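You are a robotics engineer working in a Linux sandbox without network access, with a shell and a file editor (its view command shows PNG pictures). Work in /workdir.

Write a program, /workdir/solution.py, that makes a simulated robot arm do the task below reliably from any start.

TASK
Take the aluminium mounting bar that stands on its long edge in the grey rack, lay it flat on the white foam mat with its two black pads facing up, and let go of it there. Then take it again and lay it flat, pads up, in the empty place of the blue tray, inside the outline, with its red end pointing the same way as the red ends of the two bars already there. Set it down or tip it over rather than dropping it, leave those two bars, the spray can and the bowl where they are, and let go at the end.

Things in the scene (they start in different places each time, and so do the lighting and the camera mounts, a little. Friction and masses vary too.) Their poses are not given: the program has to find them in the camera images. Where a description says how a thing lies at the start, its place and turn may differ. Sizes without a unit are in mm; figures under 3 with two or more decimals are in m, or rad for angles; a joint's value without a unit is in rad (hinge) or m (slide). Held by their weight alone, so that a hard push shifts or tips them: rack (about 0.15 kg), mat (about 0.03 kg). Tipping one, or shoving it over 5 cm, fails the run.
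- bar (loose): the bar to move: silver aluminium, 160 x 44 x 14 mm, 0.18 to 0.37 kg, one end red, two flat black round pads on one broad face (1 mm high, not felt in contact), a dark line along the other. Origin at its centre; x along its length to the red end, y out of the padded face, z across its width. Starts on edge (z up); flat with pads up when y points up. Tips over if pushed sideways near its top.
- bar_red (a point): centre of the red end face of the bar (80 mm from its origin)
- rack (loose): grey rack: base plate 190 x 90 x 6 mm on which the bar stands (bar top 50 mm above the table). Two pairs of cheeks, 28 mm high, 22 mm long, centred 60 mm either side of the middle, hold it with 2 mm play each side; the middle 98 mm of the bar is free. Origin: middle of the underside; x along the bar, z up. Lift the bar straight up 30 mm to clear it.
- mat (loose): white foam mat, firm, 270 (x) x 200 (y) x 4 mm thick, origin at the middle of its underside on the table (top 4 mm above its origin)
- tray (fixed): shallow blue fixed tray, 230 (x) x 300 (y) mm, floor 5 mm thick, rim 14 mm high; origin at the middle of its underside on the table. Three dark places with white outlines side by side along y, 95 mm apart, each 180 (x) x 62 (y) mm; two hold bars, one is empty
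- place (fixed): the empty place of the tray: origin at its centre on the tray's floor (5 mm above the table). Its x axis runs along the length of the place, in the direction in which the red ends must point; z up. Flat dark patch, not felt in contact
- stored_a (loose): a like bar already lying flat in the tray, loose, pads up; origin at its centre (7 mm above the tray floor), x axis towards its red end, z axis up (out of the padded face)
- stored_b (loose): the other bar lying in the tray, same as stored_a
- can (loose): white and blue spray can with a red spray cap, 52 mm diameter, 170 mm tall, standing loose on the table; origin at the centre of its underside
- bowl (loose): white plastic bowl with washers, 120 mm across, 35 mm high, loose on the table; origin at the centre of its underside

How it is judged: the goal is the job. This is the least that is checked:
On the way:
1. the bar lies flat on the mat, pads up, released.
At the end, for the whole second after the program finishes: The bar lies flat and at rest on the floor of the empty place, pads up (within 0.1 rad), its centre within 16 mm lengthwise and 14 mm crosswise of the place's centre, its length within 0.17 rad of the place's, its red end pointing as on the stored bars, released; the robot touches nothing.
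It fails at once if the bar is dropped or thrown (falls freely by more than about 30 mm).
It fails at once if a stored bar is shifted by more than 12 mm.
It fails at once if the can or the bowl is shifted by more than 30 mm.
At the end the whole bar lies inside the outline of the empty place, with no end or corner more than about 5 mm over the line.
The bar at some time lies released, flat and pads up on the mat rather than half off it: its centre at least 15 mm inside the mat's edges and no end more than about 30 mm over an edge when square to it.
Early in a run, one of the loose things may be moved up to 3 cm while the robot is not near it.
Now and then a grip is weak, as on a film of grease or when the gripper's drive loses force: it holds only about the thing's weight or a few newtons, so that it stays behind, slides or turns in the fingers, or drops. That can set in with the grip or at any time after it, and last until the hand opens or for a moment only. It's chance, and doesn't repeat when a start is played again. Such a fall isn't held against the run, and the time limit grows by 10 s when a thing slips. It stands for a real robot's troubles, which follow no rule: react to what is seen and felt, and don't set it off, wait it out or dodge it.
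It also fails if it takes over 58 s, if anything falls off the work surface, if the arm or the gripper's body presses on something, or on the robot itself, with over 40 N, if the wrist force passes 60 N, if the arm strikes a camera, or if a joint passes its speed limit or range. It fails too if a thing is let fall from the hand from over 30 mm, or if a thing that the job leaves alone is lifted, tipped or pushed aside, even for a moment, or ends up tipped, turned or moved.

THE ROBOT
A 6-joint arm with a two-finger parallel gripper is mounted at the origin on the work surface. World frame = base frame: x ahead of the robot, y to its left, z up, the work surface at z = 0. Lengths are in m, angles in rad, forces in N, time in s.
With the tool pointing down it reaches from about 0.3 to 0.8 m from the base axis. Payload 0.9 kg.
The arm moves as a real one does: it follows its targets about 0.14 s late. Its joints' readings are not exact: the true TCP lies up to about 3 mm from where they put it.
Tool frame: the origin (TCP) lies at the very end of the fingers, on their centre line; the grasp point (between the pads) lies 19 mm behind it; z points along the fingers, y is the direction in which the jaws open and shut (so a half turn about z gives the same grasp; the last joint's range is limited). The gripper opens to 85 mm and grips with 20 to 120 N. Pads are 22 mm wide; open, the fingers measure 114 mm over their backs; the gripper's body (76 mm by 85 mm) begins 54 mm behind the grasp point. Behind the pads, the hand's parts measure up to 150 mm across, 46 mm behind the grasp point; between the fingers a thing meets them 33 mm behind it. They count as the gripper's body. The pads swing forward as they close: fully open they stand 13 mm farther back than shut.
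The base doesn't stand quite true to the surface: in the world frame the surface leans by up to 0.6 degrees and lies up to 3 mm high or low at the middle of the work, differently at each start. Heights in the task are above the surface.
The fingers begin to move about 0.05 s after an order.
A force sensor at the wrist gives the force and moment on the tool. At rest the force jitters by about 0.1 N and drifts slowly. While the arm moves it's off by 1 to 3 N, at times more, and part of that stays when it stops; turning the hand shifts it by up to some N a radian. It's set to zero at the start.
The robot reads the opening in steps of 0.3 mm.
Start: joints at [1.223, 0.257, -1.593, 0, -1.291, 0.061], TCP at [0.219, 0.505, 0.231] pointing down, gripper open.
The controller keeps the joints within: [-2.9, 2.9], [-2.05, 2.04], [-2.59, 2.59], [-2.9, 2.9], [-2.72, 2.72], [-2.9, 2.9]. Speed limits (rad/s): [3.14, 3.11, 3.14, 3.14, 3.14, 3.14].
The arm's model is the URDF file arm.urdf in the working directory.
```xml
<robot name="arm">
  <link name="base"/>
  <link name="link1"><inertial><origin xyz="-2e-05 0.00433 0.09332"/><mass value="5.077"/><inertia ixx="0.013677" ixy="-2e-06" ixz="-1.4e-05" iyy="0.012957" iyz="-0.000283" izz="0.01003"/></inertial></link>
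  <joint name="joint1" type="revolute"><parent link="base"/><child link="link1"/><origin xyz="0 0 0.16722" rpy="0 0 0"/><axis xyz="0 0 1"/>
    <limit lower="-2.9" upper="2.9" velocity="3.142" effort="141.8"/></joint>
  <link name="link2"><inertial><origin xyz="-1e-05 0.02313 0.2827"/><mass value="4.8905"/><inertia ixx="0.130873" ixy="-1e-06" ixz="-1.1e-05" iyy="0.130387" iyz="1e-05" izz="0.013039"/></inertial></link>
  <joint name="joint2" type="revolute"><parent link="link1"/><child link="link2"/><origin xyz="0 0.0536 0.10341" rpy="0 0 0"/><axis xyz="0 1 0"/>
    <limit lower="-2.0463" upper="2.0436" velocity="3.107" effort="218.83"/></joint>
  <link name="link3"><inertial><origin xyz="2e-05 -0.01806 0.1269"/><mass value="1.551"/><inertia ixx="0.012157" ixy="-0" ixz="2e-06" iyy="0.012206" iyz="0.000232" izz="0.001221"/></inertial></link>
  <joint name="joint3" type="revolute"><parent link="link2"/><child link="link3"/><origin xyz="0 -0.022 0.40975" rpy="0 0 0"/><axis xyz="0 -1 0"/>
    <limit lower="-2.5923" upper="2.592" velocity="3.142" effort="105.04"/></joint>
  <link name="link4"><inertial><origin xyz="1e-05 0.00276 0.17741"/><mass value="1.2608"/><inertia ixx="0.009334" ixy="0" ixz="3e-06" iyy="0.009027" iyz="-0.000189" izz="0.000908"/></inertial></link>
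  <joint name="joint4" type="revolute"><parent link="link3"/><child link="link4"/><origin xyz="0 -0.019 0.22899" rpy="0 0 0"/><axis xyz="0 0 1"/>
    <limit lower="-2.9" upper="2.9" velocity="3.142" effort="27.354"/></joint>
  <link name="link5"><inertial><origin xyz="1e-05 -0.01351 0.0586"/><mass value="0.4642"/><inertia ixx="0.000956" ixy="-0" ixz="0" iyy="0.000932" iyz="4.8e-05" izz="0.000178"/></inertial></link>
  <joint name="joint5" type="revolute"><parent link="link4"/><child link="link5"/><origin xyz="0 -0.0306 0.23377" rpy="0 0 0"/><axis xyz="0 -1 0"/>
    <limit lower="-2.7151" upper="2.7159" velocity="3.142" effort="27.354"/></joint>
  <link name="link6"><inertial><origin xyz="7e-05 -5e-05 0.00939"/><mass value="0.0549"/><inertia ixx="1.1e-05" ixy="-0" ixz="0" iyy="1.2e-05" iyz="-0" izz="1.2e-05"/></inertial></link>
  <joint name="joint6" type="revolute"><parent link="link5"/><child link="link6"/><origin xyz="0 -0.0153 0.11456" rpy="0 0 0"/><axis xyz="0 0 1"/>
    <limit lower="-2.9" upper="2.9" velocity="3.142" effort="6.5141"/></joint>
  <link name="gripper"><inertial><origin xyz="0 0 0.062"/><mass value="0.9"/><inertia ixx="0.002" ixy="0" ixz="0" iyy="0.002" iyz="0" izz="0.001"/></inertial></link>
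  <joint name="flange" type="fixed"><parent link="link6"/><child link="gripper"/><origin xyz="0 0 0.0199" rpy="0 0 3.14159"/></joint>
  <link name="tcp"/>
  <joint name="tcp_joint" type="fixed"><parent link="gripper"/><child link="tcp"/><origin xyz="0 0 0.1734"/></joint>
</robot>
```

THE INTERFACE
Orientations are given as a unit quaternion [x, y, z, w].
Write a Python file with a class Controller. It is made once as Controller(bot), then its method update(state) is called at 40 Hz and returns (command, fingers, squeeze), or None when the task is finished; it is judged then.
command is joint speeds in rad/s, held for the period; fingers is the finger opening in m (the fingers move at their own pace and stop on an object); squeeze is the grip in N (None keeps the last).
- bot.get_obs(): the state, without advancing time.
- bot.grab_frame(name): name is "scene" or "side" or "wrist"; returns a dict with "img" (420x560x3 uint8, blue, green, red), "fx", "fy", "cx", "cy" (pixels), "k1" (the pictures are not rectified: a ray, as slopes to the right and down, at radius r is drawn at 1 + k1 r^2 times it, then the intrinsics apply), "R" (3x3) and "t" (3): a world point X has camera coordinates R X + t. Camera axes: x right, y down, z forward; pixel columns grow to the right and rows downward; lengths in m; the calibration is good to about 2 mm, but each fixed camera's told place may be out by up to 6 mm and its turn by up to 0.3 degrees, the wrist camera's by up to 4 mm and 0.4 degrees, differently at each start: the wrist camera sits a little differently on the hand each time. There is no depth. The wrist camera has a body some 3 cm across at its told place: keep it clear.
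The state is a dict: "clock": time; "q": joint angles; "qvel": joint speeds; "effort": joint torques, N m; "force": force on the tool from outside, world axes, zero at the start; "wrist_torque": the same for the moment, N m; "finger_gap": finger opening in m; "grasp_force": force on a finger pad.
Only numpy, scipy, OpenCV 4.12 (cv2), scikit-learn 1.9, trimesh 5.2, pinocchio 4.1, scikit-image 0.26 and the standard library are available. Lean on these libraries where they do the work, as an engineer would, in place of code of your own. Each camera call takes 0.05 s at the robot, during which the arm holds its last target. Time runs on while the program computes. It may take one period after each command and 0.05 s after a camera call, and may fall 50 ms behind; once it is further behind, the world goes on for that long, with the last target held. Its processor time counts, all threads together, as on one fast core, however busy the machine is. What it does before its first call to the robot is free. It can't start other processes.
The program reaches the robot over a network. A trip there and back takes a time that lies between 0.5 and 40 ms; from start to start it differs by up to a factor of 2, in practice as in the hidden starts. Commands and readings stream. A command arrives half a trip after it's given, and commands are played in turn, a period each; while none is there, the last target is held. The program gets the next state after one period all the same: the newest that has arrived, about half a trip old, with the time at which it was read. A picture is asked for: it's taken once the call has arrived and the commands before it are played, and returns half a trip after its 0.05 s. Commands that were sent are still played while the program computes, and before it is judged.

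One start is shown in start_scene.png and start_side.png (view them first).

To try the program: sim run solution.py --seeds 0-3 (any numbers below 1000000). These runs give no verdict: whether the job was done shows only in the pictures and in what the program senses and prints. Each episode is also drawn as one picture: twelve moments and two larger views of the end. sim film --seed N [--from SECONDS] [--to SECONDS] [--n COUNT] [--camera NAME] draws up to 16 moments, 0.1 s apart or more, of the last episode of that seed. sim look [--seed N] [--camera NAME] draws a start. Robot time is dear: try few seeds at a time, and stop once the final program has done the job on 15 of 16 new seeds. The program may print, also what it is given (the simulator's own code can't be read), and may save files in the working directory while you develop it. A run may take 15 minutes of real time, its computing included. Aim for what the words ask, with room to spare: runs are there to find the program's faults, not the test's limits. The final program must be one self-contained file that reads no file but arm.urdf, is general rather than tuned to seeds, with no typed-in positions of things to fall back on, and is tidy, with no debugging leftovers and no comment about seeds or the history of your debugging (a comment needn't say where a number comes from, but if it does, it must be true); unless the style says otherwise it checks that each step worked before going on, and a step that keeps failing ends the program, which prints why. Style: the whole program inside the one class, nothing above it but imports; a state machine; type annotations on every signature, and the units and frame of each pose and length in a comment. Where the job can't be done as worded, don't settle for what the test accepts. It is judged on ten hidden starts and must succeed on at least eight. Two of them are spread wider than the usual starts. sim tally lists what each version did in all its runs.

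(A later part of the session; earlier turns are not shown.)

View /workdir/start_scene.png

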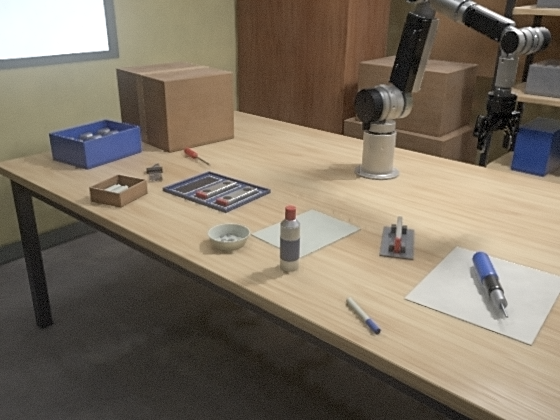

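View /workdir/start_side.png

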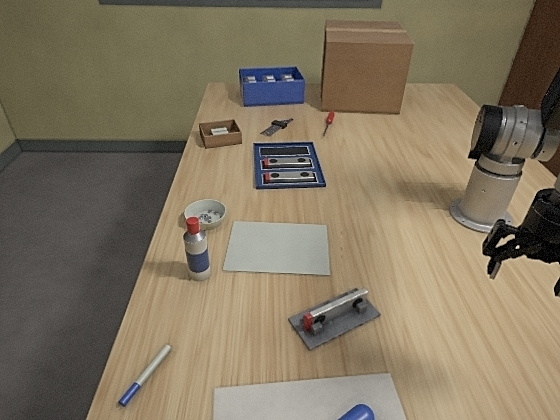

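```bash
cd /workdir && cat solution.py | sed -n 1,560p
```

```bash
cd /workdir && sed -n 785,1185p solution.py; cat dev/off.py
```

```text
from collections.abc import Callable, Generator
from dataclasses import dataclass
from enum import Enum, auto
from itertools import product
from typing import Any

import cv2
import numpy as np
import pinocchio as pin
from scipy.interpolate import CubicSpline
from scipy.optimize import differential_evolution
from scipy.spatial.distance import cdist
from scipy.spatial.transform import Rotation


class Controller:
    """Moves the mounting bar from the rack, by way of the mat, into the tray.

    The bar is taken across its thickness, stood on the mat at a slant and lowered onto
    its back; then it is taken across its width and laid in the empty place. After every
    release, planned or not, the bar is located again and the next step is chosen from
    how it lies, so the same states check each step and repair a slip.

    Units are m, rad, s and N throughout. Frames:
      world  the robot's base; z up
      tool   origin at the fingertips when shut; z along the fingers, y along the jaws
      bar    origin at its centre; x to the red end, y out of the pads, z across the width
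      place  origin on the tray's floor at its centre; x the way the red ends point, z up
    A pose is a pin.SE3. A grip is the tool's pose in the bar frame; `way`, +1 or -1, picks
    one of the two that differ by a half turn of the hand. Each state is a generator that
    yields joint speeds, one set a period, and returns the next state.
    """

    class State(Enum):
        SURVEY = auto()
        READ_TRAY = auto()
        LOCATE = auto()
        CHOOSE = auto()
        TAKE = auto()
        CARRY = auto()
        SET_DOWN = auto()
        TIP_OVER = auto()
        REGRIP = auto()
        RELEASE = auto()
        RECOVER = auto()
        DONE = auto()

    class StepFailed(Exception):
        """A step did not have the effect it should have had."""

    @dataclass
    class View:
        """A picture with its calibration and the maps that are derived from it."""
        rotation: np.ndarray   # world to camera
        position: np.ndarray   # m, the camera in the world frame
        matrix: np.ndarray     # px, intrinsics
        k1: float
        light: np.ndarray      # brightness, 0..255
        warmth: np.ndarray     # wood is positive, grey is zero, blue is negative
        red: np.ndarray        # 0..1
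        slopes: list[np.ndarray]   # coarse and fine gradients of log brightness and warmth

    @dataclass
    class Edges:
        """Samples along the edges of a thing, in that thing's frame."""
        points: np.ndarray     # m
        tangents: np.ndarray
        faces: np.ndarray      # outward normals of the two faces that meet at each sample
        signed: np.ndarray     # whether it is darker to the left of the tangent

    PERIOD = 0.025                                  # s
    MAX_FAILURES, MAX_GRIPS = 6, 7
    LEAST_FIT = 0.16                                # of the bar's model to the wrist pictures

    # Things; lengths in m, each in the thing's own frame.
    BAR_HALF = np.array([0.080, 0.007, 0.022])
    SIGNS = np.array(list(product((1, -1), repeat=3)))   # of a box's corners
    ROUNDING, CAP_LENGTH = 0.0008, 0.012            # rounded edges show a little inside the box
    CAP_X = BAR_HALF[0] - CAP_LENGTH / 2
    PAD_RADIUS, PAD_HEIGHT, PAD_CENTRES = 0.015, 0.001, (0.048, -0.052)
    LINE_ENDS, LINE_HALF_WIDTH = (0.050, -0.070), 0.0045
    RACK_PLATE = np.mgrid[-0.08:0.08:9j, -0.035:0.035:5j, -0.022:0:1j][..., 0].T   # bar frame
    # Boxes as centre and half size: the cheeks about the racked bar, the rim about the tray's floor.
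    CHEEKS = np.array([[x, y, -0.008, 0.011, 0.006, 0.014] for x, y in product((0.06, -0.06), (0.015, -0.015))])
    RIM = np.array([[0.1125, 0, 0, 0.0025, 0.15, 0.009], [-0.1125, 0, 0, 0.0025, 0.15, 0.009],
                    [0, 0.1475, 0, 0.115, 0.0025, 0.009], [0, -0.1475, 0, 0.115, 0.0025, 0.009]])
    MAT_SIZE, MAT_TOP = (0.270, 0.200), 0.004
    TRAY_SIZE, TRAY_FLOOR = (0.230, 0.300), 0.005
    PLACE_HALF, PLACE_PITCH = np.array([0.090, 0.031]), 0.095
    OUTLINE_WIDTH = 0.003
    CAN_RADIUS, CAN_HEIGHT, CAN_CAP_Z = 0.026, 0.170, 0.156
    CAN_STRIPES_Z = (0.015, 0.060, 0.105)           # white foot, blue band, white shoulder
    REACH = (0.25, 0.82)                            # m, from the base axis

    # A grid over the table on which the fixed cameras' pictures are compared.
    PLAN_CELL = 0.005                               # m
    PLAN = np.moveaxis(np.mgrid[0:1:PLAN_CELL, -0.9:0.9:PLAN_CELL], 0, -1)   # m, world x and y
    IN_REACH = np.digitize(np.linalg.norm(PLAN, axis=2), REACH) == 1

    # The hand as spheres (x, y, z, radius); m, tool frame.
    HAND = np.array([[0, 0.035, -0.02, 0.025], [0, -0.035, -0.02, 0.025],
                     [0, 0.05, -0.065, 0.03], [0, -0.05, -0.065, 0.03],
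                     [0, 0, -0.10, 0.055], [0, 0, -0.16, 0.055], [0, 0, -0.23, 0.05],
                     [0, 0, -0.30, 0.06], [0.079, -0.021, -0.142, 0.025]])
    LOAD = np.array([[x, 0, 0, 0.025] for x in (-0.085, -0.05, 0.05, 0.085)])   # a held bar
    PAD_HALF_WIDTH = 0.011                          # m, along tool x
    OPEN, SHUT = 0.085, 0.0                         # m, finger gaps
    LIGHT_GRIP, FIRM_GRIP = 24.0, 70.0              # N

    # Technique.
    TIP_CLEARANCE = 0.003                           # m, under the fingertips beside a flat bar
    EDGE_OVERLAP, FLAT_OVERLAP = 0.022, 0.011       # m, of the pads on the bar
    GRIP_SHIFTS = np.linspace(-0.066, 0.066, 9)     # m, along the bar; off centre only if need be
    SLANT = np.radians(42.0)                        # of the bar from upright, on the mat
    CARRY_HEIGHT = 0.050                            # m, world z of the bar's lowest point
    RACK_LIFT = 0.030 + EDGE_OVERLAP                # m, frees even a bar that has slid down
    LOWER_SPEED, CREEP_SPEED = 0.030, 0.012         # m/s, when feeling for a surface
    TOUCH_FORCE, BUMP_FORCE = 6.5, 20.0             # N
    CAN_MARGIN, LEAST_MARGIN = 0.020, 0.005         # m, to the can: planned, and in any case

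    def __init__(self, bot: Any) -> None:
        self._bot = bot
        self._model = pin.buildModelFromUrdf("arm.urdf")
        self._data = self._model.createData()
        self._tcp = self._model.getFrameId("tcp")
        self._bar_edges = self._model_bar()

        self._obs: dict[str, Any] = {}
        self._target = np.zeros(6)                  # rad, the commanded joint angles
        self._fingers = self.OPEN                   # m, the commanded gap
        self._squeeze = self.LIGHT_GRIP             # N
        self._held_width: float | None = None       # m, while the bar should be in the hand

        self._camera = np.zeros(3)                  # m, tool frame: told wrist camera place
        self._camera_error = np.zeros(3)            # m, tool frame: true less told place
        self._can: np.ndarray | None = None         # m, world x and y
        self._mat: pin.SE3 | None = None            # world; origin on its top, x along it
        self._tray = pin.SE3.Identity()             # world; origin on its floor
        self._rack = pin.SE3.Identity()             # world: the bar's pose in the rack
        self._place = pin.SE3.Identity()            # world
        self._stored: list[pin.SE3] = []            # world: the two bars already in the tray
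        self._bar: pin.SE3 | None = None            # world: where it was seen or left
        self._false_lead = np.full(3, np.inf)       # m, world: where it was sought in vain
        self._blocked: list[np.ndarray] = []        # m, world: grips the fingers could not reach
        self._grip = pin.SE3.Identity()             # the tool in the bar frame
        self._goal = pin.SE3.Identity()             # world: where the bar is to be set down
        self._after_set_down = self.State.RELEASE

        self._in_rack = True                        # the bar has not been gripped yet
        self._disturbed = False                     # the bar may lie any way up or askew
        self._left_on_mat = False                   # the last release was meant for the mat
        self._mat_done = False                      # it has been seen lying there, pads up
        self._failures = 0                          # also varies the viewpoints, against glare
        self._machine = self._run()

    def update(self, state: dict[str, Any]) -> tuple[np.ndarray, float, float] | None:
        """Joint speeds (rad/s), finger gap (m) and squeeze (N) for one period; None at the end."""
        self._obs = state
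        speeds = next(self._machine, None)
        return None if speeds is None else (speeds, self._fingers, self._squeeze)

    # ------------------------------------------------------------------ state machine

    def _run(self) -> Generator[np.ndarray, None, None]:
        """Steps through the states; a failed step leads to RECOVER, a few times at most."""
        handlers = {self.State.SURVEY: self._state_survey, self.State.READ_TRAY: self._state_read_tray,
                    self.State.LOCATE: self._state_locate, self.State.CHOOSE: self._state_choose,
                    self.State.TAKE: self._state_take, self.State.CARRY: self._state_carry,
                    self.State.SET_DOWN: self._state_set_down, self.State.TIP_OVER: self._state_tip_over,
                    self.State.REGRIP: self._state_regrip, self.State.RELEASE: self._state_release,
                    self.State.RECOVER: self._state_recover}
        state, grips = self.State.SURVEY, 0
        self._target = np.array(self._obs["q"], float)
        while state is not self.State.DONE:
            grips += state is self.State.TAKE
            if grips > self.MAX_GRIPS:
                print("Stopped: the bar keeps ending up where it should not be.")
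                return
            try:
                state = yield from handlers[state]()
            except self.StepFailed as reason:
                self._failures += 1
                print(f"{self._obs['clock']:.1f} s: {state.name} failed: {reason}.")
                if self._failures > self.MAX_FAILURES:
                    print("Stopped: steps keep failing.")
                    return
                state = self.State.RECOVER
        along, across, _ = 1000 * self._place.actInv(self._bar.translation)   # mm, place frame
        print(f"Done: the bar lies in its place, {along:.1f} mm along and {across:.1f} mm across from the centre.")

    def _state_survey(self) -> Generator[np.ndarray, None, State]:
        """Calibrates the wrist camera; finds tray, mat and can with the fixed cameras."""
        yield from self._settle()
        self._calibrate_wrist_camera()
        views = self._look_from_outside()
        blue = self._plan_view(views, self.TRAY_FLOOR, self._blue)
        blue = cv2.morphologyEx(np.minimum(2 * blue, 1), cv2.MORPH_CLOSE, np.ones((15, 15)))
        self._tray, quality = self._find_rectangle(blue, self.TRAY_SIZE, self.TRAY_FLOOR)
        if quality < 0.35 or self._mat is None or self._can is None:
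            raise self.StepFailed("the tray, the mat or the can is not to be seen")
        return self.State.READ_TRAY

    def _state_read_tray(self) -> Generator[np.ndarray, None, State]:
        """Measures the empty place, and the way the red ends point, from above."""
        yield from self._travel(self._look_pose(self._tray, 0.36, (0.0, 0.07, -0.07)[self._failures % 3]))
        yield from self._settle()
        self._read_tray(self._look("wrist"))
        return self.State.LOCATE

    def _state_locate(self) -> Generator[np.ndarray, None, State]:
        """Measures the bar's pose from two wrist pictures taken on either side of it."""
        if self._bar is None:
            self._bar = self._find_bar_from_outside()
        views: list[Controller.View] = []
        for height, aside in ((0.30, 0.06), (0.25, -0.035), (0.26, 0.05)):   # m
            aim = self._bar   # world
            yield from self._travel(self._look_pose(aim, height, aside * (-1) ** self._failures))
            yield from self._settle()
            views = [self._hide_other_reds(self._look("wrist"))] + views[:1]
            bar, quality = self._find_bar(views, aim)
            if quality > self.LEAST_FIT:
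                self._bar = bar
                if len(views) == 2 and np.linalg.norm((bar.translation - aim.translation)[:2]) < 0.02:
                    self._look_from_outside()
                    return self.State.CHOOSE
            elif len(views) == 2:
                self._bar, self._false_lead = None, self._red_end(aim)
                self._disturbed = not self._in_rack
                raise self.StepFailed("the bar is not where it was expected")
        raise self.StepFailed("the pictures of the bar do not agree")

    def _state_choose(self) -> Generator[np.ndarray, None, State]:
        """Judges how the bar lies and plans the grip and the goal that come next."""
        yield from self._wait(self.PERIOD)
        up = self._bar.rotation[2]   # world z in the bar frame
        if self._in_rack:
            self._rack = self._bar
        if self._left_on_mat and self._lies_on_mat():
            self._mat_done = True
        self._left_on_mat = False
        if self._mat_done and self._lies_in_place():
            return self.State.DONE
        if abs(up[2]) > abs(up[1]):
            self._plan_tipping(float(np.sign(up[2])))
        elif up[1] > 0:
            on_mat = [self._on_mat(heading) for heading in self._mat_headings()]
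            self._plan_flat_move(1.0, [self._in_place()] if self._mat_done else on_mat)
        else:
            self._plan_turning_over()
        return self.State.TAKE

    def _state_take(self) -> Generator[np.ndarray, None, State]:
        """Grips the bar and lifts it straight up.

        Beside a flat bar there is little room under the fingertips, and the pads swing forward
        as they close, so there the open fingers first feel for the surface.
        """
        grasp, width = self._bar * self._grip, self._width(self._grip)   # world; m
        on_edge = self._after_set_down is self.State.TIP_OVER
        self._fingers = self._free_opening(self._grip)
        overlap = self.EDGE_OVERLAP if on_edge else self.FLAT_OVERLAP    # m
        yield from self._travel(self._backed_off(grasp, overlap + 0.008))
        yield from self._settle()
        room = self._setback(self._fingers) - self._setback(width) + self.TIP_CLEARANCE   # m
        extra = 0.0 if on_edge else room + 0.005                                          # m
        if (yield from self._feel(self._backed_off(grasp, -extra), extra)):
            felt = self._backed_off(self._tool(), room)   # world
            if grasp.actInv(felt).translation[2] < -(0.013 if on_edge else 0.007):
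                self._blocked.append(grasp.translation)
                raise self.StepFailed("the fingers met something beside the bar")
            grasp = felt
        yield from self._move(grasp, slow=True, least_time=0.1)
< truncated lines 273-310 >
...ened = pin.SE3(tool.rotation, tool.translation + upward * opening / 2)   # world
        yield from self._move(opened, slow=True)
        self._fingers = self._width(self._grip) + opening
        drawn = self._drawn_aside(opened)                             # world
        yield from self._move(drawn, slow=True, least_time=0.9)
        yield from self._move(self._backed_off(drawn, 0.06))
        self._bar = self._on_mat(self._heading(self._goal))
        self._left_on_mat, self._disturbed = True, False
        return self.State.LOCATE

    def _state_regrip(self) -> Generator[np.ndarray, None, State]:
        """Swings the hand over the bar, which stands on end, to grip it from the pads' side."""
        yield from self._let_go(0.024)
        end = float(np.sign(self._grip.translation[0]))
        grip = self._end_grip(end, 1, float(self._grip.rotation[2, 1]))
        self._grip, self._goal = self._best_plan([grip], [self._on_mat(h) for h in self._mat_headings()])
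        yield from self._move(self._bar * grip, slow=True)
        yield from self._grip_and_lift()
        self._after_set_down = self.State.RELEASE
        return self.State.CARRY

    def _state_release(self) -> Generator[np.ndarray, None, State]:
        """Opens the fingers a little and withdraws along them."""
        yield from self._let_go(0.012)
        yield from self._move(self._backed_off(self._tool(), 0.05))
        self._left_on_mat, self._disturbed = not self._mat_done, False
        return self.State.LOCATE

    def _state_recover(self) -> Generator[np.ndarray, None, State]:
        """Sets down whatever is still held, frees the hand and starts again by looking."""
        self._left_on_mat = False
        yield from self._wait(0.3)
        if self._held_width is not None:
            self._squeeze = self._light_squeeze()
            yield from self._feel(self._raised(self._tool(), -self._tool().translation[2] - 0.005), 0.025)
            self._bar, self._disturbed = self._tool() * self._grip.inverse(), True
            self._held_width = None
        if self._fingers == self.SHUT:
            self._fingers = min(self._obs["finger_gap"] + 0.010, self.OPEN)
            yield from self._wait(0.3)
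        height = self._tool().translation[2]   # m, world
        yield from self._move(self._raised(self._tool(), max(0.11 - height, 0.03)), least_time=0.6)
        if self._stored:
            return self.State.LOCATE
        self._fingers = self.OPEN
        yield from self._wait(0.6)
        return self.State.SURVEY

    # ------------------------------------------------------------------ grips and goals

    @staticmethod
    def _setback(gap: float) -> float:
        """How far the fingertips stand behind the tool's origin (m) at a gap (m)."""
        link, offset = 0.057, 0.005   # m, the linkage that swings the pads
        return float(link - np.sqrt(link ** 2 - (gap / 2 - offset) ** 2))

    def _grip_pose(self, along: np.ndarray, jaws: np.ndarray, tips: np.ndarray, width: float) -> pin.SE3:
        """The tool in the bar frame, with the fingertips at `tips` (m) when `width` (m) apart."""
        rotation = np.column_stack([np.cross(jaws, along), jaws, along])
        return pin.SE3(rotation, tips + along * self._setback(width))

    def _edge_grip(self, side: float, way: float, x: float) -> pin.SE3:
        """Across the thickness at `x` (m), from the narrow face on the given side of bar z."""
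        tips = np.array([x, 0, side * (self.BAR_HALF[2] - self.EDGE_OVERLAP)])   # m, bar frame
        return self._grip_pose(np.array([0, 0, -side]), np.array([0.0, way, 0]), tips, 2 * self.BAR_HALF[1])

    def _flat_grip(self, face: float, way: float, x: float) -> pin.SE3:
        """Across the width at `x` (m), from the broad face on the given side of bar y."""
        tips = np.array([x, face * (self.BAR_HALF[1] - self.FLAT_OVERLAP), 0])   # m, bar frame
        return self._grip_pose(np.array([0, -face, 0]), np.array([0, 0.0, way]), tips, 2 * self.BAR_HALF[2])

    def _end_grip(self, end: float, face: float, way: float) -> pin.SE3:
        """Across the width near one end, at 45 degrees to that end and to one broad face."""
        tips = np.array([end * 0.056, face * 0.003, 0])   # m, bar frame
        return self._grip_pose(-np.array([end, face, 0]) / np.sqrt(2), np.array([0, 0.0, way]),
                               tips, 2 * self.BAR_HALF[2])

    def _width(self, grip: pin.SE3) -> float:
        """The bar's size between the jaws (m) in a grip (bar frame)."""
        return float(2 * self.BAR_HALF[np.argmax(np.abs(grip.rotation[:, 1]))])

    def _light_squeeze(self) -> float:
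        """The least squeeze (N) that holds the bar level, which is more off centre."""
        return self.LIGHT_GRIP + 450 * abs(self._grip.translation[0])

    def _obstacles(self) -> list[tuple[pin.SE3, np.ndarray]]:
        """Stored bars, tray rim and rack cheeks as boxes: world pose and half size (m)."""
        boxes = [(bar, self.BAR_HALF) for bar in self._stored]
        for frame, parts in ((self._tray, self.RIM), (self._rack, self.CHEEKS)):
            boxes += [(pin.SE3(frame.rotation, frame.act(part[:3])), part[3:]) for part in parts]
        return boxes

    def _free_opening(self, grip: pin.SE3) -> float:
        """The widest useful gap (m) that fits between the things round the bar; 0 if none does."""
        tool, width = self._bar * grip, self._width(grip)   # world; m
        if any(np.linalg.norm(tool.translation - spot) < 0.012 for spot in self._blocked):
            return 0.0
        obstacles = self._obstacles()
        for gap in width + np.array([0.022, 0.016, 0.010]):
            # Points (m, tool frame) in the room that the fingertips and their backs sweep.
            fingers = np.array([(x, side * y, -self._setback(width) - back)
                                for back, thickness in ((0.002, 0.009), (0.016, 0.016))
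                                for y in np.linspace(width / 2, gap / 2 + thickness, 8)
                                for x, side in product((-0.013, 0, 0.013), (1, -1))])
            points = fingers @ tool.rotation.T + tool.translation
            if not any(np.any(np.all(np.abs((points - box.translation) @ box.rotation) < half, axis=1))
                       for box, half in obstacles):
                return float(gap)
        return 0.0

    def _resting(self, rotation: np.ndarray, support: np.ndarray) -> pin.SE3:
        """World pose of the bar, so turned, centred over a point (m, world) it rests on."""
        return pin.SE3(rotation, support + [0, 0, np.abs(rotation[2]) @ self.BAR_HALF])

    def _mat_headings(self) -> np.ndarray:
        """The directions (rad, about world z) in which the bar may be put on the mat."""
        return self._heading(self._mat) + np.arange(12) * np.pi / 6

    def _on_mat(self, heading: float, roll: float = 0.0) -> pin.SE3:
        """World pose of the bar on the middle of the mat, `roll` (rad) from lying pads up."""
        rotation = Rotation.from_euler("ZX", [heading, np.pi / 2 + roll]).as_matrix()
        return self._resting(rotation, self._mat.translation)

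    def _on_end(self, end: float, heading: float) -> pin.SE3:
        """World pose of the bar standing on the middle of the mat with the given end up."""
        rotation = Rotation.from_euler("ZY", [heading, -end * np.pi / 2]).as_matrix()
        return self._resting(rotation, self._mat.translation)

    def _can_swing_over(self, standing: pin.SE3) -> bool:
        """Whether a bar standing on end (world) can be gripped from both broad faces in turn."""
        end = float(np.sign(standing.rotation[2, 0]))
        for way in (1, -1):
            start = self._reach(standing * self._end_grip(end, -1, way), self.CAN_MARGIN)
            goal = standing * self._end_grip(end, 1, way)
            if start is not None and self._path(start, goal, self.CAN_MARGIN) is None:
                return False
        return True

    def _in_place(self) -> pin.SE3:
        """World pose of the bar when the job is done."""
        rotation = self._place.rotation @ Rotation.from_euler("X", np.pi / 2).as_matrix()
        return self._resting(rotation, self._place.translation)

    def _lifted(self, bar: pin.SE3) -> pin.SE3:
        """A world pose of the bar, raised to carrying height."""
        lowest = bar.translation[2] - np.abs(bar.rotation[2]) @ self.BAR_HALF   # m, world
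        height = self.CARRY_HEIGHT + 0.03 * (abs(self._grip.rotation[0, 2]) > 0.5)   # m; an end grip swings it
        return self._raised(bar, max(height - lowest, 0.04))

    def _corners(self, frame: pin.SE3) -> np.ndarray:
        """The bar's corners (m) in a frame whose world pose is given."""
        bar = frame.actInv(self._bar)
        return self.SIGNS * self.BAR_HALF @ bar.rotation.T + bar.translation

    def _lies_flat(self, support: pin.SE3, tolerance: float) -> bool:
        """Whether the bar lies pads up within `tolerance` (m) of a support's height (world)."""
        height = support.actInv(self._bar).translation[2] - self.BAR_HALF[1]   # m
        return bool(self._bar.rotation[2, 1] > np.cos(0.09) and abs(height) < tolerance)

    def _lies_on_mat(self) -> bool:
        """Whether the bar lies flat, pads up and wholly on the mat."""
        inside = np.abs(self._corners(self._mat)[:, :2]) < np.array(self.MAT_SIZE) / 2
        return self._lies_flat(self._mat, 0.015) and bool(inside.all())

    def _lies_in_place(self) -> bool:
        """Whether the bar lies flat, pads up, the right way round and wholly inside the outline."""
        inside = np.abs(self._corners(self._place)[:, :2]) < self.PLACE_HALF
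        same_way = self._bar.rotation[:, 0] @ self._place.rotation[:, 0] > 0
        return self._lies_flat(self._place, 0.009) and bool(inside.all() and same_way)

    def _plan_tipping(self, side: float) -> None:
        """Plans to slant a bar on edge, the given side of its z up, towards lying pads up."""
        grips = [self._edge_grip(side, way, x) for way, x in product((1, -1), self.GRIP_SHIFTS)]
        goals = [self._on_mat(heading, -side * (np.pi / 2 - self.SLANT)) for heading in self._mat_headings()]
        for goal in goals:   # off centre by about 25 mm, so that the leaning hand stays over the mat
            goal.translation = goal.translation + 0.034 * goal.rotation[:, 1] * [1, 1, 0]
        self._grip, self._goal = self._best_plan(grips, goals)
        self._after_set_down = self.State.TIP_OVER

    def _plan_flat_move(self, face: float, goals: list[pin.SE3]) -> None:
        """Plans to move a flat bar, the given side of its y up, to one of the goals (world)."""
        grips = [self._flat_grip(face, way, x) for way, x in product((1, -1), self.GRIP_SHIFTS)]
        self._grip, self._goal = self._best_plan(grips, goals)
        self._after_set_down = self.State.RELEASE

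    def _plan_turning_over(self) -> None:
        """Plans to stand a bar with its pads down on end, or first to lay it where that can be done."""
        grips = [self._end_grip(end, -1, way) for end, way in product((1, -1), repeat=2)]
        goals = [self._on_end(end, heading) for end, heading in product((1, -1), self._mat_headings())]
        try:
            self._grip, self._goal = self._best_plan(grips, list(filter(self._can_swing_over, goals)))
            self._after_set_down = self.State.REGRIP
        except self.StepFailed:
            azimuth = np.arctan2(self._mat.translation[1], self._mat.translation[0])
            self._plan_flat_move(-1.0, [self._on_mat(azimuth + turn, np.pi) for turn in (np.pi / 2, -np.pi / 2)])

    def _best_plan(self, grips: list[pin.SE3], goals: list[pin.SE3]) -> tuple[pin.SE3, pin.SE3]:
        """The reachable pair of grip (bar frame) and goal (world) that is easiest and safest.

        Preferred are little motion, a central grip, and a bar square to the mat that already
        points the way it must in the tray.
        """
        plans = []
        for grip in filter(self._free_opening, grips):
            start = self._reach(self._bar * grip, self.CAN_MARGIN)
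            for goal in goals if start is not None else []:
                from_above = (goal * grip).rotation[2, 2] < -0.6
                end = self._reach(goal * grip, self.CAN_MARGIN) if from_above else None
                if end is not None:
                    cost = (np.linalg.norm(start - self._target) + np.linalg.norm(end - start)
                            + self._awkwardness(start) + self._awkwardness(end)
                            + 70 * abs(grip.translation[0])
                            + abs(goal.rotation[:, 0] @ self._mat.rotation[:, 1])
                            - 1.5 * goal.rotation[:, 0] @ self._place.rotation[:, 0])
                    plans.append((cost, start, grip, goal))
        for _, start, grip, goal in sorted(plans, key=lambda plan: plan[0]):
            taking, leaving = self._bar * grip, goal * grip   # world poses of the tool
            on_the_way = (self._backed_off(taking, 0.035), self._raised(taking, self.RACK_LIFT),
                          self._drawn_aside(leaving), self._backed_off(self._drawn_aside(leaving), 0.06))
            if (all(self._reach(pose, self.CAN_MARGIN) is not None for pose in on_the_way)
                    and self._path(start, self._raised(leaving, 0.04), self.CAN_MARGIN) is not None):
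                return grip, goal
        raise self.StepFailed("no grip on the bar is within reach and clear of the other things")

    def _look_pose(self, thing: pin.SE3, height: float, aside: float) -> pin.SE3:
        """World pose of the tool that shows a thing (world) lengthwise, clear of the fingers.

        The camera is `height` (m) above the thing and `aside` (m) from it along tool y.
        """
        options = []
        for rise, turn in product((0.0, 0.08), np.arange(4) * np.pi / 2):
            rotation = Rotation.from_euler("ZX", [self._heading(thing) + turn, np.pi]).as_matrix()
            camera = thing.translation + [0, 0, height + rise]   # m, world
            pose = pin.SE3(rotation, camera + rotation @ ([0.11 * height, aside, 0] - self._camera))
            joints = self._reach(pose, self.CAN_MARGIN)
            if joints is not None:
                cost = np.linalg.norm(joints - self._target) + self._awkwardness(joints)
                options.append((cost + 20 * rise + 2 * abs(np.sin(turn)), pose))
        if not options:
            raise self.StepFailed("there is no viewpoint within reach")
        return min(options, key=lambda option: option[0])[1]

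    @staticmethod
    def _heading(pose: pin.SE3) -> float:
        """The direction of a pose's x axis about world z, rad."""
        return float(np.arctan2(pose.rotation[1, 0], pose.rotation[0, 0]))

    @staticmethod
    def _raised(pose: pin.SE3, height: float) -> pin.SE3:
        """A world pose moved by `height` (m) along world z."""
        return pin.SE3(pose.rotation, pose.translation + [0, 0, height])
```

```text
            yield from self._step(self._target)
            if self._obs["finger_gap"] > self._fingers - 0.002:
                return
        raise self.StepFailed("the fingers did not open")

    # ------------------------------------------------------------------ pictures

    def _look(self, name: str) -> View:
        """Takes a picture; a wrist picture is cut off above the fingertips."""
        frame = self._bot.grab_frame(name)
        if name != "wrist":
            return self._make_view(frame, len(frame["img"]), (1.3, 0.8), 0.07)
        view = self._make_view(frame, int(frame["cy"] + 0.12 * frame["fy"]), (3.0, 1.0), 0.045)
        view.position = view.position + self._tool().rotation @ self._camera_error
        return view

    def _make_view(self, frame: dict[str, Any], rows: int, blurs: tuple[float, float],
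                   half_red: float) -> View:
        """The maps of a frame's upper rows; `blurs` in px, `half_red` is the redness that maps to 0.5."""
        blue, green, red = cv2.split(frame["img"][:rows].astype(np.float32))
        total = blue + green + red + 30
        warmth = (red - blue) / (red + blue + 20)
        redness = cv2.GaussianBlur(np.minimum(red - 2 * green + blue, red - green) / total, (0, 0), 0.7)
        slopes = []
        for blur in blurs:
            smooth = cv2.GaussianBlur(cv2.merge([np.log(total), 1.5 * warmth]), (0, 0), blur)
            slopes.append(np.dstack([cv2.Sobel(smooth, -1, *order, scale=blur / 8)
                                     for order in ((1, 0), (0, 1))]))
        rotation = np.array(frame["R"])
        matrix = np.array([[frame["fx"], 0, frame["cx"]], [0, frame["fy"], frame["cy"]], [0, 0, 1]])
        return self.View(rotation, -rotation.T @ frame["t"], matrix, float(frame["k1"]), total / 3,
                         warmth, np.clip(redness / half_red - 0.5, 0, 1), slopes)

    @staticmethod
    def _sample_rays(view: View, image: np.ndarray, right: np.ndarray, down: np.ndarray) -> np.ndarray:
        """Values of one of a view's maps along rays given as slopes; zero outside it."""
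        radius2 = np.minimum(right * right + down * down, 2)
        gain = 1 + view.k1 * radius2
        (fx, _, cx), (_, fy, cy), _ = view.matrix.tolist()
        return cv2.remap(image, np.float32(right * gain * fx + cx), np.float32(down * gain * fy + cy),
                         cv2.INTER_LINEAR)

    def _sample(self, view: View, image: np.ndarray, points: np.ndarray) -> np.ndarray:
        """Values of one of a view's maps at a table of points (m, world)."""
        x, y, z = np.moveaxis((points - view.position) @ view.rotation.T, -1, 0)
        z = np.maximum(z, 0.01)
        return self._sample_rays(view, np.asarray(image, np.float32), x / z, y / z)

    def _red_spots(self, view: View, heights: np.ndarray) -> np.ndarray:
        """Points (m, world) within reach where rays to red spots pass the given heights (m)."""
        _, _, stats, centres = cv2.connectedComponentsWithStats(np.uint8(view.red > 0.5))
        centres = centres[1:][stats[1:, cv2.CC_STAT_AREA] >= 8]
        if not len(centres):
            return np.zeros((0, 3))
        slopes = cv2.undistortPoints(centres[:, None], view.matrix, np.array([view.k1, 0, 0, 0]))[:, 0]
        rays = np.column_stack([slopes, np.ones(len(slopes))]) @ view.rotation
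        depths = (heights - view.position[2]) / rays[:, 2:]
        points = (view.position + depths[..., None] * rays[:, None])[depths > 0]
        radii = np.linalg.norm(points[:, :2], axis=1)
        return points[(radii > self.REACH[0] - 0.1) & (radii < self.REACH[1] + 0.15)]

    @staticmethod
    def _optimise(score: Callable[[np.ndarray], np.ndarray], spans: np.ndarray,
                  rounds: int) -> tuple[np.ndarray, float]:
        """The offsets within +-`spans` that score best, and that score."""
        result = differential_evolution(
            lambda units: -score(units.T * spans), [(-1, 1)] * len(spans), x0=np.zeros(len(spans)),
            popsize=8, maxiter=rounds, tol=0, mutation=(0.4, 0.9), recombination=0.9, polish=False,
            vectorized=True, updating="deferred", rng=0)
        return result.x * spans, -float(result.fun)

    # ------------------------------------------------------------------ mat, can and tray

    def _plan_view(self, views: list[View], height: float,
                   test: Callable[[View], np.ndarray]) -> np.ndarray:
        """The share of views in which each cell of PLAN, at `height` (m), passes a test."""
        points = np.dstack([self.PLAN, np.full(self.PLAN.shape[:2], height)])
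        return np.mean([self._sample(view, test(view), points) for view in views], axis=0)

    def _find_rectangle(self, plan: np.ndarray, size: tuple[float, float], height: float,
                        near: pin.SE3 | None = None) -> tuple[pin.SE3, float]:
        """World pose and quality (1 at best) of a filled rectangle of `size` (m) in a plan view."""
        possible = self.IN_REACH.copy()
        turns = np.radians(np.arange(-90, 90, 5))
        if near is not None:
            possible &= np.linalg.norm(self.PLAN - near.translation[:2], axis=2) < 0.06
            turns = self._heading(near) + np.radians(np.arange(-15, 16, 3))
        x, y = np.mgrid[-45:46, -45:46] * self.PLAN_CELL
        best = (pin.SE3.Identity(), -np.inf)
        for turn in turns:
            outside = np.maximum(np.abs(x * np.cos(turn) + y * np.sin(turn)) - size[0] / 2,
                                 np.abs(y * np.cos(turn) - x * np.sin(turn)) - size[1] / 2)   # m
            inner, ring = outside < 0, (outside >= 0) & (outside < 0.025)
            fit = cv2.filter2D(plan, -1, np.float32(inner / inner.sum() - ring / ring.sum()))
            cell = np.unravel_index(np.argmax(np.where(possible, fit, -1)), fit.shape)
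            if fit[cell] > best[1]:
                rotation = Rotation.from_euler("Z", turn).as_matrix()
                best = (pin.SE3(rotation, np.append(self.PLAN[cell], height)), float(fit[cell]))
        return best

    @staticmethod
    def _blue(view: View) -> np.ndarray:
        """The pixels that are bluer than grey."""
        return view.warmth < -0.03

    def _white(self, view: View) -> np.ndarray:
        """The pixels that are about as bright as the table, and much paler."""
        cells = np.pad(self.PLAN[self.IN_REACH][::10], ((0, 0), (0, 1)))[None]   # m, world
        warmth, light = (self._sample(view, image, cells) for image in (view.warmth, view.light))
        seen = light > 0
        return (np.abs(view.warmth) < 0.55 * np.median(warmth[seen])) & (view.light > 0.7 * np.median(light[seen]))

    def _look_from_outside(self) -> list[View]:
        """Takes both fixed pictures and updates the mat and the can, which may have been moved."""
        views = [self._look("side"), self._look("scene")]
        white = self._plan_view(views, self.MAT_TOP, self._white)
        mat, quality = self._find_rectangle(white, self.MAT_SIZE, self.MAT_TOP, self._mat)
        if quality > 0.4:
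            self._mat = mat
        self._find_can(views)
        return views

    def _find_can(self, views: list[View]) -> None:
        """Updates the can from its red cap and the dark band between its white parts."""
        caps = np.vstack([self._red_spots(view, np.array([self.CAN_CAP_Z])) for view in views])
        if self._can is not None:
            caps = caps[np.linalg.norm(caps[:, :2] - self._can, axis=1) < 0.06]
        if not len(caps):
            return
        together = cdist(caps, caps) < 0.035   # the same spot as seen by the other camera
        votes = 0.5 * (together.sum(axis=1) > 1)
        for view in views:
            votes += self._sample(view, cv2.dilate(view.red, np.ones((7, 7))), caps[None])[0]
            toward = (view.position - caps) * [1, 1, 0]
            front = caps * [1, 1, 0] + self.CAN_RADIUS * toward / np.linalg.norm(toward, axis=1, keepdims=True)
            stripes = front + np.outer(self.CAN_STRIPES_Z, [0, 0, 1])[:, None]   # m, world
            foot, band, shoulder = np.log1p(self._sample(view, cv2.blur(view.light, (3, 3)), stripes))
            votes += np.clip((np.minimum(foot, shoulder) - band) / 0.3, 0, 1)
        if votes.max() > 2:
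            self._can = caps[together[np.argmax(votes)], :2].mean(axis=0)

    def _read_tray(self, view: View) -> None:
        """Fits the three white outlines, then tells the places apart by their red ends."""
        ridge = cv2.morphologyEx(np.log(view.light), cv2.MORPH_TOPHAT, np.ones((7, 7)))
        ridge = np.minimum(ridge, 0.9)
        run = np.linspace(-1, 1, 24)
        outline = [(x, side) for x in run for side in (1, -1)]
        outline += [(end, y) for y in run[::2] for end in (1, -1)]
        centres = np.outer([-1, 0, 1], [0, self.PLACE_PITCH, 0])   # m, tray frame
        points = (np.pad(outline * (self.PLACE_HALF + self.OUTLINE_WIDTH / 2), ((0, 0), (0, 1))) + centres[:, None]).reshape(-1, 3)

        def score(offsets: np.ndarray, image: np.ndarray) -> np.ndarray:
            """Offsets are world x, y, z (m) and a turn about z (rad)."""
            turns = Rotation.from_euler("Z", offsets[:, 3:]).as_matrix() @ self._tray.rotation
            world = points @ turns.transpose(0, 2, 1) + self._tray.translation + offsets[:, None, :3]
            return self._sample(view, image, world).mean(axis=1)

        coarse, fine = (cv2.GaussianBlur(ridge, (0, 0), blur) for blur in (2.5, 1.0))
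        shifts = np.linspace(-0.048, 0.048, 25)   # m
        grid = np.array(list(product(shifts, shifts, [0], np.linspace(-0.15, 0.15, 11))))
        offset = grid[np.argmax(score(grid, coarse))]
        for image, spans in ((coarse, [0.005, 0.005, 0.010, 0.03]), (fine, [0.002, 0.002, 0.004, 0.01])):
            change, quality = self._optimise(lambda o: score(offset + o, image), np.array(spans), 30)
            offset = offset + change
        self._tray = pin.SE3(Rotation.from_euler("Z", offset[3]).as_matrix() @ self._tray.rotation,
                             self._tray.translation + offset[:3])

        # The share of red in patches (m, tray frame) where a bar's cap would be in each place.
        patch = np.array(list(product(np.linspace(0.062, 0.086, 9), np.linspace(-0.015, 0.015, 7), [0.014])))
        patches = np.array([centre + patch * [end, 1, 1] for end in (1, -1) for centre in centres])
        red = self._sample(view, view.red, patches @ self._tray.rotation.T + self._tray.translation)
        red = red.mean(axis=1).reshape(2, 3)
        end = int(np.argmax(red.sum(axis=1)))
        order = np.argsort(red[end])
        if quality < 0.3 or red[end, order[1]] < max(0.04, 3 * red[end, order[0]]):
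            raise self.StepFailed("the tray does not show two bars and an empty place")
        centres = centres @ self._tray.rotation.T + self._tray.translation   # m, world
        half_turns = Rotation.from_euler("Z", np.pi * end).as_matrix()
        self._place = pin.SE3(self._tray.rotation @ half_turns, centres[order[0]])
        flat = self._in_place().rotation
        self._stored = [self._best_fit([view], [self._resting(flat, centre)], True)[0]
                        for centre in centres[order[1:]]]

    # ------------------------------------------------------------------ edge models

    def _make_edges(self, segments: list[tuple[Any, Any, Any, Any, bool]], spacing: float) -> Edges:
        """Samples segments (start, end, normal, normal, signed) about `spacing` (m) apart."""
        samples = []
        for start, end, first, second, signed in segments:
            span = np.subtract(end, start)
            length = np.linalg.norm(span)
            count = max(round(length / spacing), 1)
            samples += [(start + span * (i + 0.5) / count, span / length, (first, second), signed)
                        for i in range(count)]
        return self.Edges(*(np.array(column, np.float32) for column in zip(*samples)))

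    def _model_bar(self) -> Edges:
        """The bar's twelve edges, the rim of its red end, its pads and its dark line."""
        half, axes = self.BAR_HALF - self.ROUNDING, np.eye(3)   # m, bar frame
        segments = []
        for along, a, b in ((0, 1, 2), (1, 2, 0), (2, 0, 1)):
            for first, second in product((axes[a], -axes[a]), (axes[b], -axes[b])):
                middle = (first + second) * half
                segments.append((middle - axes[along] * half, middle + axes[along] * half,
                                 first, second, False))
        for across, normal in ((2, axes[1]), (2, -axes[1]), (1, axes[2]), (1, -axes[2])):
            middle = normal * half + [self.BAR_HALF[0] - self.CAP_LENGTH, 0, 0]
            segments.append((middle - axes[across] * half, middle + axes[across] * half,
                             normal, normal, False))
        angles = np.linspace(0, 2 * np.pi, 13)
        circle = self.PAD_RADIUS * np.column_stack([np.sin(angles), 0 * angles, np.cos(angles)])
        for x in self.PAD_CENTRES:
            rim = circle + [x, self.BAR_HALF[1] + self.PAD_HEIGHT, 0]
            segments += [(p, q, axes[1], axes[1], True) for p, q in zip(rim, rim[1:])]
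        for way in (1, -1):
            start, end = ([x, -self.BAR_HALF[1], way * self.LINE_HALF_WIDTH] for x in self.LINE_ENDS[::way])
            segments.append((start, end, -axes[1], -axes[1], True))
        return self._make_edges(segments, 0.007)

    def _edge_score(self, view: View, level: int, edges: Edges, rotations: np.ndarray,
                    positions: np.ndarray) -> np.ndarray:
        """For each world pose of a model, how many of its samples lie on an edge in the view."""
        turns = np.float32(view.rotation @ rotations)
        origins = np.float32((positions - view.position) @ view.rotation.T)
        x, y, z = np.moveaxis(turns @ edges.points.T + origins[..., None], 1, 0)
        tx, ty, tz = np.moveaxis(turns @ edges.tangents.T, 1, 0)
        right, down = x / z, y / z
        tx, ty = tx - right * tz, ty - down * tz
        length = np.sqrt(tx * tx + ty * ty) + 1e-6
        eyes = -np.einsum("nij,ni->nj", turns, origins)   # m, the camera in the model's frame
        facing = np.maximum(*(eyes @ normals.T - np.sum(normals * edges.points, axis=1)
                              for normals in np.moveaxis(edges.faces, 1, 0))) / z
        slopes = self._sample_rays(view, view.slopes[level], right, down)
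        light = (slopes[..., 2] * tx - slopes[..., 0] * ty) / length
        colour = (slopes[..., 3] * tx - slopes[..., 1] * ty) / length
        strength = np.where(edges.signed, light, np.sqrt(light * light + colour * colour))
        evidence = strength / (np.abs(strength) + 0.08) - 0.25 * (strength != 0)
        return np.sum(evidence * np.minimum(length, 1) * np.clip(5 * facing, 0, 1), axis=1)

    def _calibrate_wrist_camera(self) -> None:
        """Finds the wrist camera's true place on the hand from the open fingers' outlines."""
        frame = self._bot.grab_frame("wrist")
        view = self._make_view(frame, len(frame["img"]), (2.5, 1.0), 0.045)
        tool = self._forward(np.array(self._obs["q"]))   # world
        self._camera = tool.actInv(view.position)
        x, y, z = self.PAD_HALF_WIDTH, self._obs["finger_gap"] / 2, -0.013   # m, tool frame
        outline = [((-x, -y, z), (x, -y, z)), ((x, -y, z), (x, -y - 0.006, z)),
                   ((x, y + 0.006, z), (x, y, z)), ((x, y, z), (-x, y, z)), ((-x, y, z), (-x, y, z - 0.025))]
        facing = self._camera / np.linalg.norm(self._camera)
        edges = self._make_edges([(start, end, facing, facing, True) for start, end in outline], 0.001)
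        shift = np.zeros(3)   # m, tool frame: of the fingers, as the told camera sees them
        for level, span in enumerate((0.006, 0.0015)):
            def score(offsets: np.ndarray) -> np.ndarray:
                return self._edge_score(view, level, edges, np.tile(tool.rotation, (len(offsets), 1, 1)),
                                        (shift + offsets) @ tool.rotation.T + tool.translation)

            shift = shift + self._optimise(score, np.full(3, span), 25)[0]
        self._camera_error = -shift

    # ------------------------------------------------------------------ the bar

    def _hide_other_reds(self, view: View) -> View:
        """Clears the stored bars' red ends and the can's cap from a view's red map."""
        cap_half = np.array([self.CAP_LENGTH / 2, *self.BAR_HALF[1:]])
        boxes = [(pin.SE3(bar.rotation, self._red_end(bar)), cap_half) for bar in self._stored]
        boxes.append((pin.SE3(np.eye(3), np.append(self._can, self.CAN_CAP_Z)), np.full(3, 0.022)))
        for pose, half in boxes:
            margin = 0.002 + 0.008 * np.linalg.norm(pose.translation - view.position)   # m
            corners = self.SIGNS * (half + margin) @ pose.rotation.T + pose.translation
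            rays = (corners - view.position) @ view.rotation.T
            if np.all(np.linalg.norm(rays[:, :2], axis=1) < 1.5 * rays[:, 2]):
                pixels, _ = cv2.projectPoints(rays, np.zeros(3), np.zeros(3), view.matrix,
                                              np.array([view.k1, 0, 0, 0]))
                cv2.fillConvexPoly(view.red, cv2.convexHull(np.int32(pixels.round())), 0)
        return view

    def _red_end(self, bar: pin.SE3) -> np.ndarray:
        """The centre of a bar's red cap; m, world."""
        return bar.act(np.array([self.CAP_X, 0, 0]))

    def _red_share(self, view: View, rotations: np.ndarray, positions: np.ndarray, x: float) -> np.ndarray:
        """For each world pose of the bar, how red a slice across it at `x` (m) is in the view."""
        points = (self.SIGNS * [0.003, 0.004, 0.014] + [x, 0, 0]) @ rotations.transpose(0, 2, 1)
        return self._sample(view, view.red, points + positions[:, None]).mean(axis=1)

    def _bar_score(self, views: list[View], level: int, rotations: np.ndarray,
                   positions: np.ndarray) -> np.ndarray:
        """How well each world pose of the bar fits the views; about 0.4 for a good fit."""
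        score = sum(self._edge_score(view, level, self._bar_edges, rotations, positions) / 100
                    + 0.1 * self._red_share(view, rotations, positions, self.CAP_X) for view in views)
        lowest = positions[:, 2] - np.abs(rotations[:, 2]) @ self.BAR_HALF   # m, world
        return score / len(views) - 20 * np.maximum(-0.008 - lowest, 0)

    def _refine_bar(self, views: list[View], level: int, bar: pin.SE3, spans: np.ndarray,
                    rounds: int) -> tuple[pin.SE3, float]:
        """Improves a world pose by shifts (m) along and turns (rad) about the bar's own axes."""
        def poses(offsets: np.ndarray) -> tuple[np.ndarray, np.ndarray]:
            return (bar.rotation @ Rotation.from_rotvec(offsets[:, 3:]).as_matrix(),
                    offsets[:, :3] @ bar.rotation.T + bar.translation)

        offset, quality = self._optimise(lambda o: self._bar_score(views, level, *poses(o)), spans, rounds)
        rotations, positions = poses(offset[None])
        return pin.SE3(rotations[0], positions[0]), quality

    def _bar_candidates(self, views: list[View], spots: np.ndarray, rolls: np.ndarray,
                        count: int) -> list[pin.SE3]:
        """The best few distinct world poses of a bar with its red end at a spot (m, world)."""
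        angles = np.array(list(product(np.radians(np.arange(0, 360, 3)), rolls)))
        turns = Rotation.from_euler("ZX", angles).as_matrix()
        rotations = np.tile(turns, (len(spots), 1, 1))
        positions = np.repeat(spots, len(turns), axis=0)
        positions -= rotations[:, :, 0] * self.CAP_X
        scores = np.zeros(len(positions))
        for i in range(0, len(scores), 300):
            scores[i:i + 300] = self._bar_score(views, 0, rotations[i:i + 300], positions[i:i + 300])
        found = []
        while len(found) < count and np.isfinite(scores).any():
            best = np.argmax(scores)
            found.append(pin.SE3(rotations[best], positions[best]))
            alike = np.einsum("nij,ij->n", rotations, rotations[best]) > 1 + 2 * np.cos(0.6)
            scores[alike & (np.linalg.norm(positions - positions[best], axis=1) < 0.04)] = -np.inf
        return found

    def _find_bar_from_outside(self) -> pin.SE3:
        """A rough world pose of the bar from the fixed cameras, other than the last false lead."""
        views = [self._hide_other_reds(view) for view in self._look_from_outside()]
        reds = [cv2.dilate(view.red, np.ones((7, 7))) for view in views]
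        rolls = np.arange(1 if self._in_rack else 4) * np.pi / 2
        fits = []
        for view in views:
            spots = self._red_spots(view, np.array([0.03] if self._in_rack else [0.012, 0.03]))
            if self._in_rack:
                in_tray = np.abs((spots - self._tray.translation) @ self._tray.rotation)[:, :2]
                spots = spots[np.any(in_tray > np.array(self.TRAY_SIZE) / 2, axis=1)]
            for bar in self._bar_candidates([view], spots, rolls, 3):
                bar, quality = self._refine_bar([view], 1, bar, self._spans(bar, 0.008, 0.06, True), 10)
                cap = self._red_end(bar)
                quality += 0.15 * sum(self._sample(v, red, cap[None, None]).item() for v, red in zip(views, reds))
                if self._in_rack:
                    plate = self.RACK_PLATE @ bar.rotation.T + bar.translation
                    quality += 0.4 * self._sample(view, np.abs(view.warmth) < 0.09, plate).mean()
                else:
                    quality -= 0.5 * np.linalg.norm(cap - self._tool().translation)
                if np.linalg.norm(bar.translation[:2]) < self.REACH[1]:
                    fits.append((quality - (np.linalg.norm(cap - self._false_lead) < 0.04), bar))
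        if not fits:
            raise self.StepFailed("the fixed cameras do not show the bar")
        return max(fits, key=lambda fit: fit[0])[1]

    @staticmethod
    def _spans(bar: pin.SE3, shift: float, turn: float, level: bool) -> np.ndarray:
        """Search ranges (m, rad) in the bar frame; a level bar only turns about world z."""
        turns = np.abs(bar.rotation[2]).round() if level else np.array([4, 2, 2])
        return np.concatenate([np.full(3, shift), turn * turns])

    def _best_fit(self, views: list[View], starts: list[pin.SE3], level: bool) -> tuple[pin.SE3, float]:
        """The best world pose near any of the starts, the first being slightly preferred."""
        fits = []
        for index, bar in enumerate(starts):
            bar, _ = self._refine_bar(views, 0, bar, self._spans(bar, 0.010, 0.06, level), 14)
            bar, quality = self._refine_bar(views, 1, bar, self._spans(bar, 0.004, 0.02, level), 14)
            if self._shows_own_red_end(views, bar):
                fits.append((quality + 0.015 * (index == 0), bar))
        if not fits:
            return starts[0], 0.0
        bar = max(fits, key=lambda fit: fit[0])[1]
        return self._refine_bar(views, 1, bar, self._spans(bar, 0.002, 0.01, level), 20)

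    def _shows_own_red_end(self, views: list[View], bar: pin.SE3) -> bool:
        """Whether a world pose of the bar is red at its cap only, and apart from the stored bars."""
        before, cap, beyond = (max(self._red_share(view, bar.rotation[None], bar.translation[None], x)[0]
                                   for view in views) for x in self.CAP_X + np.array([-0.025, 0, 0.025]))
        stored = any(np.all(np.abs(other.actInv(bar.translation)) < [0.06, 0.009, 0.03])
                     for other in self._stored)
        return cap > 0.3 and max(before, beyond) < 0.3 and not stored

    def _find_bar(self, views: list[View], expected: pin.SE3) -> tuple[pin.SE3, float]:
        """The bar's world pose from wrist pictures, and the quality of the fit.

        Shadows and reflections can mimic a slight tilt, so the bar is taken to lie level
        unless it may have been disturbed and a tilted pose fits clearly better.
        """
        spots = self._red_spots(views[0], np.array([0.012, 0.028, 0.045]))
        spots = spots[np.linalg.norm(spots - self._red_end(expected), axis=1) < (0.3 if self._disturbed else 0.07)]
        rolls = np.zeros(1) if self._in_rack else np.arange(4) * np.pi / 2
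        roll = np.arctan2(expected.rotation[2, 1], expected.rotation[2, 2])
        angles = [self._heading(expected), np.round(roll / (np.pi / 2)) * np.pi / 2]
        starts = [pin.SE3(Rotation.from_euler("ZX", angles).as_matrix(), expected.translation)]
        starts += self._bar_candidates(views, spots, rolls, 4 if self._disturbed else 2)
        bar, quality = self._best_fit(views, starts, True)
        if self._disturbed and len(views) > 1:
            starts = [bar] + self._bar_candidates(views, spots, np.arange(12) * np.pi / 6, 4)
            tilted, tilted_quality = self._best_fit(views, starts, False)
            if tilted_quality > 1.2 * quality:
                return tilted, tilted_quality
        return bar, quality
import sys; sys.path.insert(0,'/workdir/dev'); sys.path.insert(0,'/workdir')
from util import *
import time, pinocchio as pin
from solution import Controller
from scipy.spatial.transform import Rotation
np.set_printoptions(precision=1,suppress=True,linewidth=200)
def fmt(T): return f"{T.translation*1000} ypr {np.degrees(Rotation.from_matrix(T.rotation).as_euler('ZYX'))}"
class Bot:
    f={}
    def grab_frame(s,n): return s.f[n]
def setf(c,f):
    c._bot.f[f['name']]=f; c._target=np.array(f.get('target',f['q'])); c._obs=dict(q=np.array(f['q']),finger_gap=f['gap'],clock=0)
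def draw(c,f,T,scale=2,edges=None):
    f=dict(f)
    if f['name']=='wrist': f['t']=np.array(f['t'])-np.array(f['R'])@c._forward(np.array(f['q'])).rotation@c._camera_error
    im=cv2.resize(f['img'],None,fx=scale,fy=scale,interpolation=cv2.INTER_CUBIC)
    e=edges or c._bar_edges; eye=T.actInv(-np.array(f['R']).T@f['t'])
    vis=(np.einsum('mkj,mj->mk',e.faces,eye-e.points)>0).any(1)
    for u in proj(f,e.points[vis]@T.rotation.T+T.translation): cv2.circle(im,tuple(np.round((u+.5)*scale-.5).astype(int).tolist()),1,(0,255,0),-1)
    return im
```

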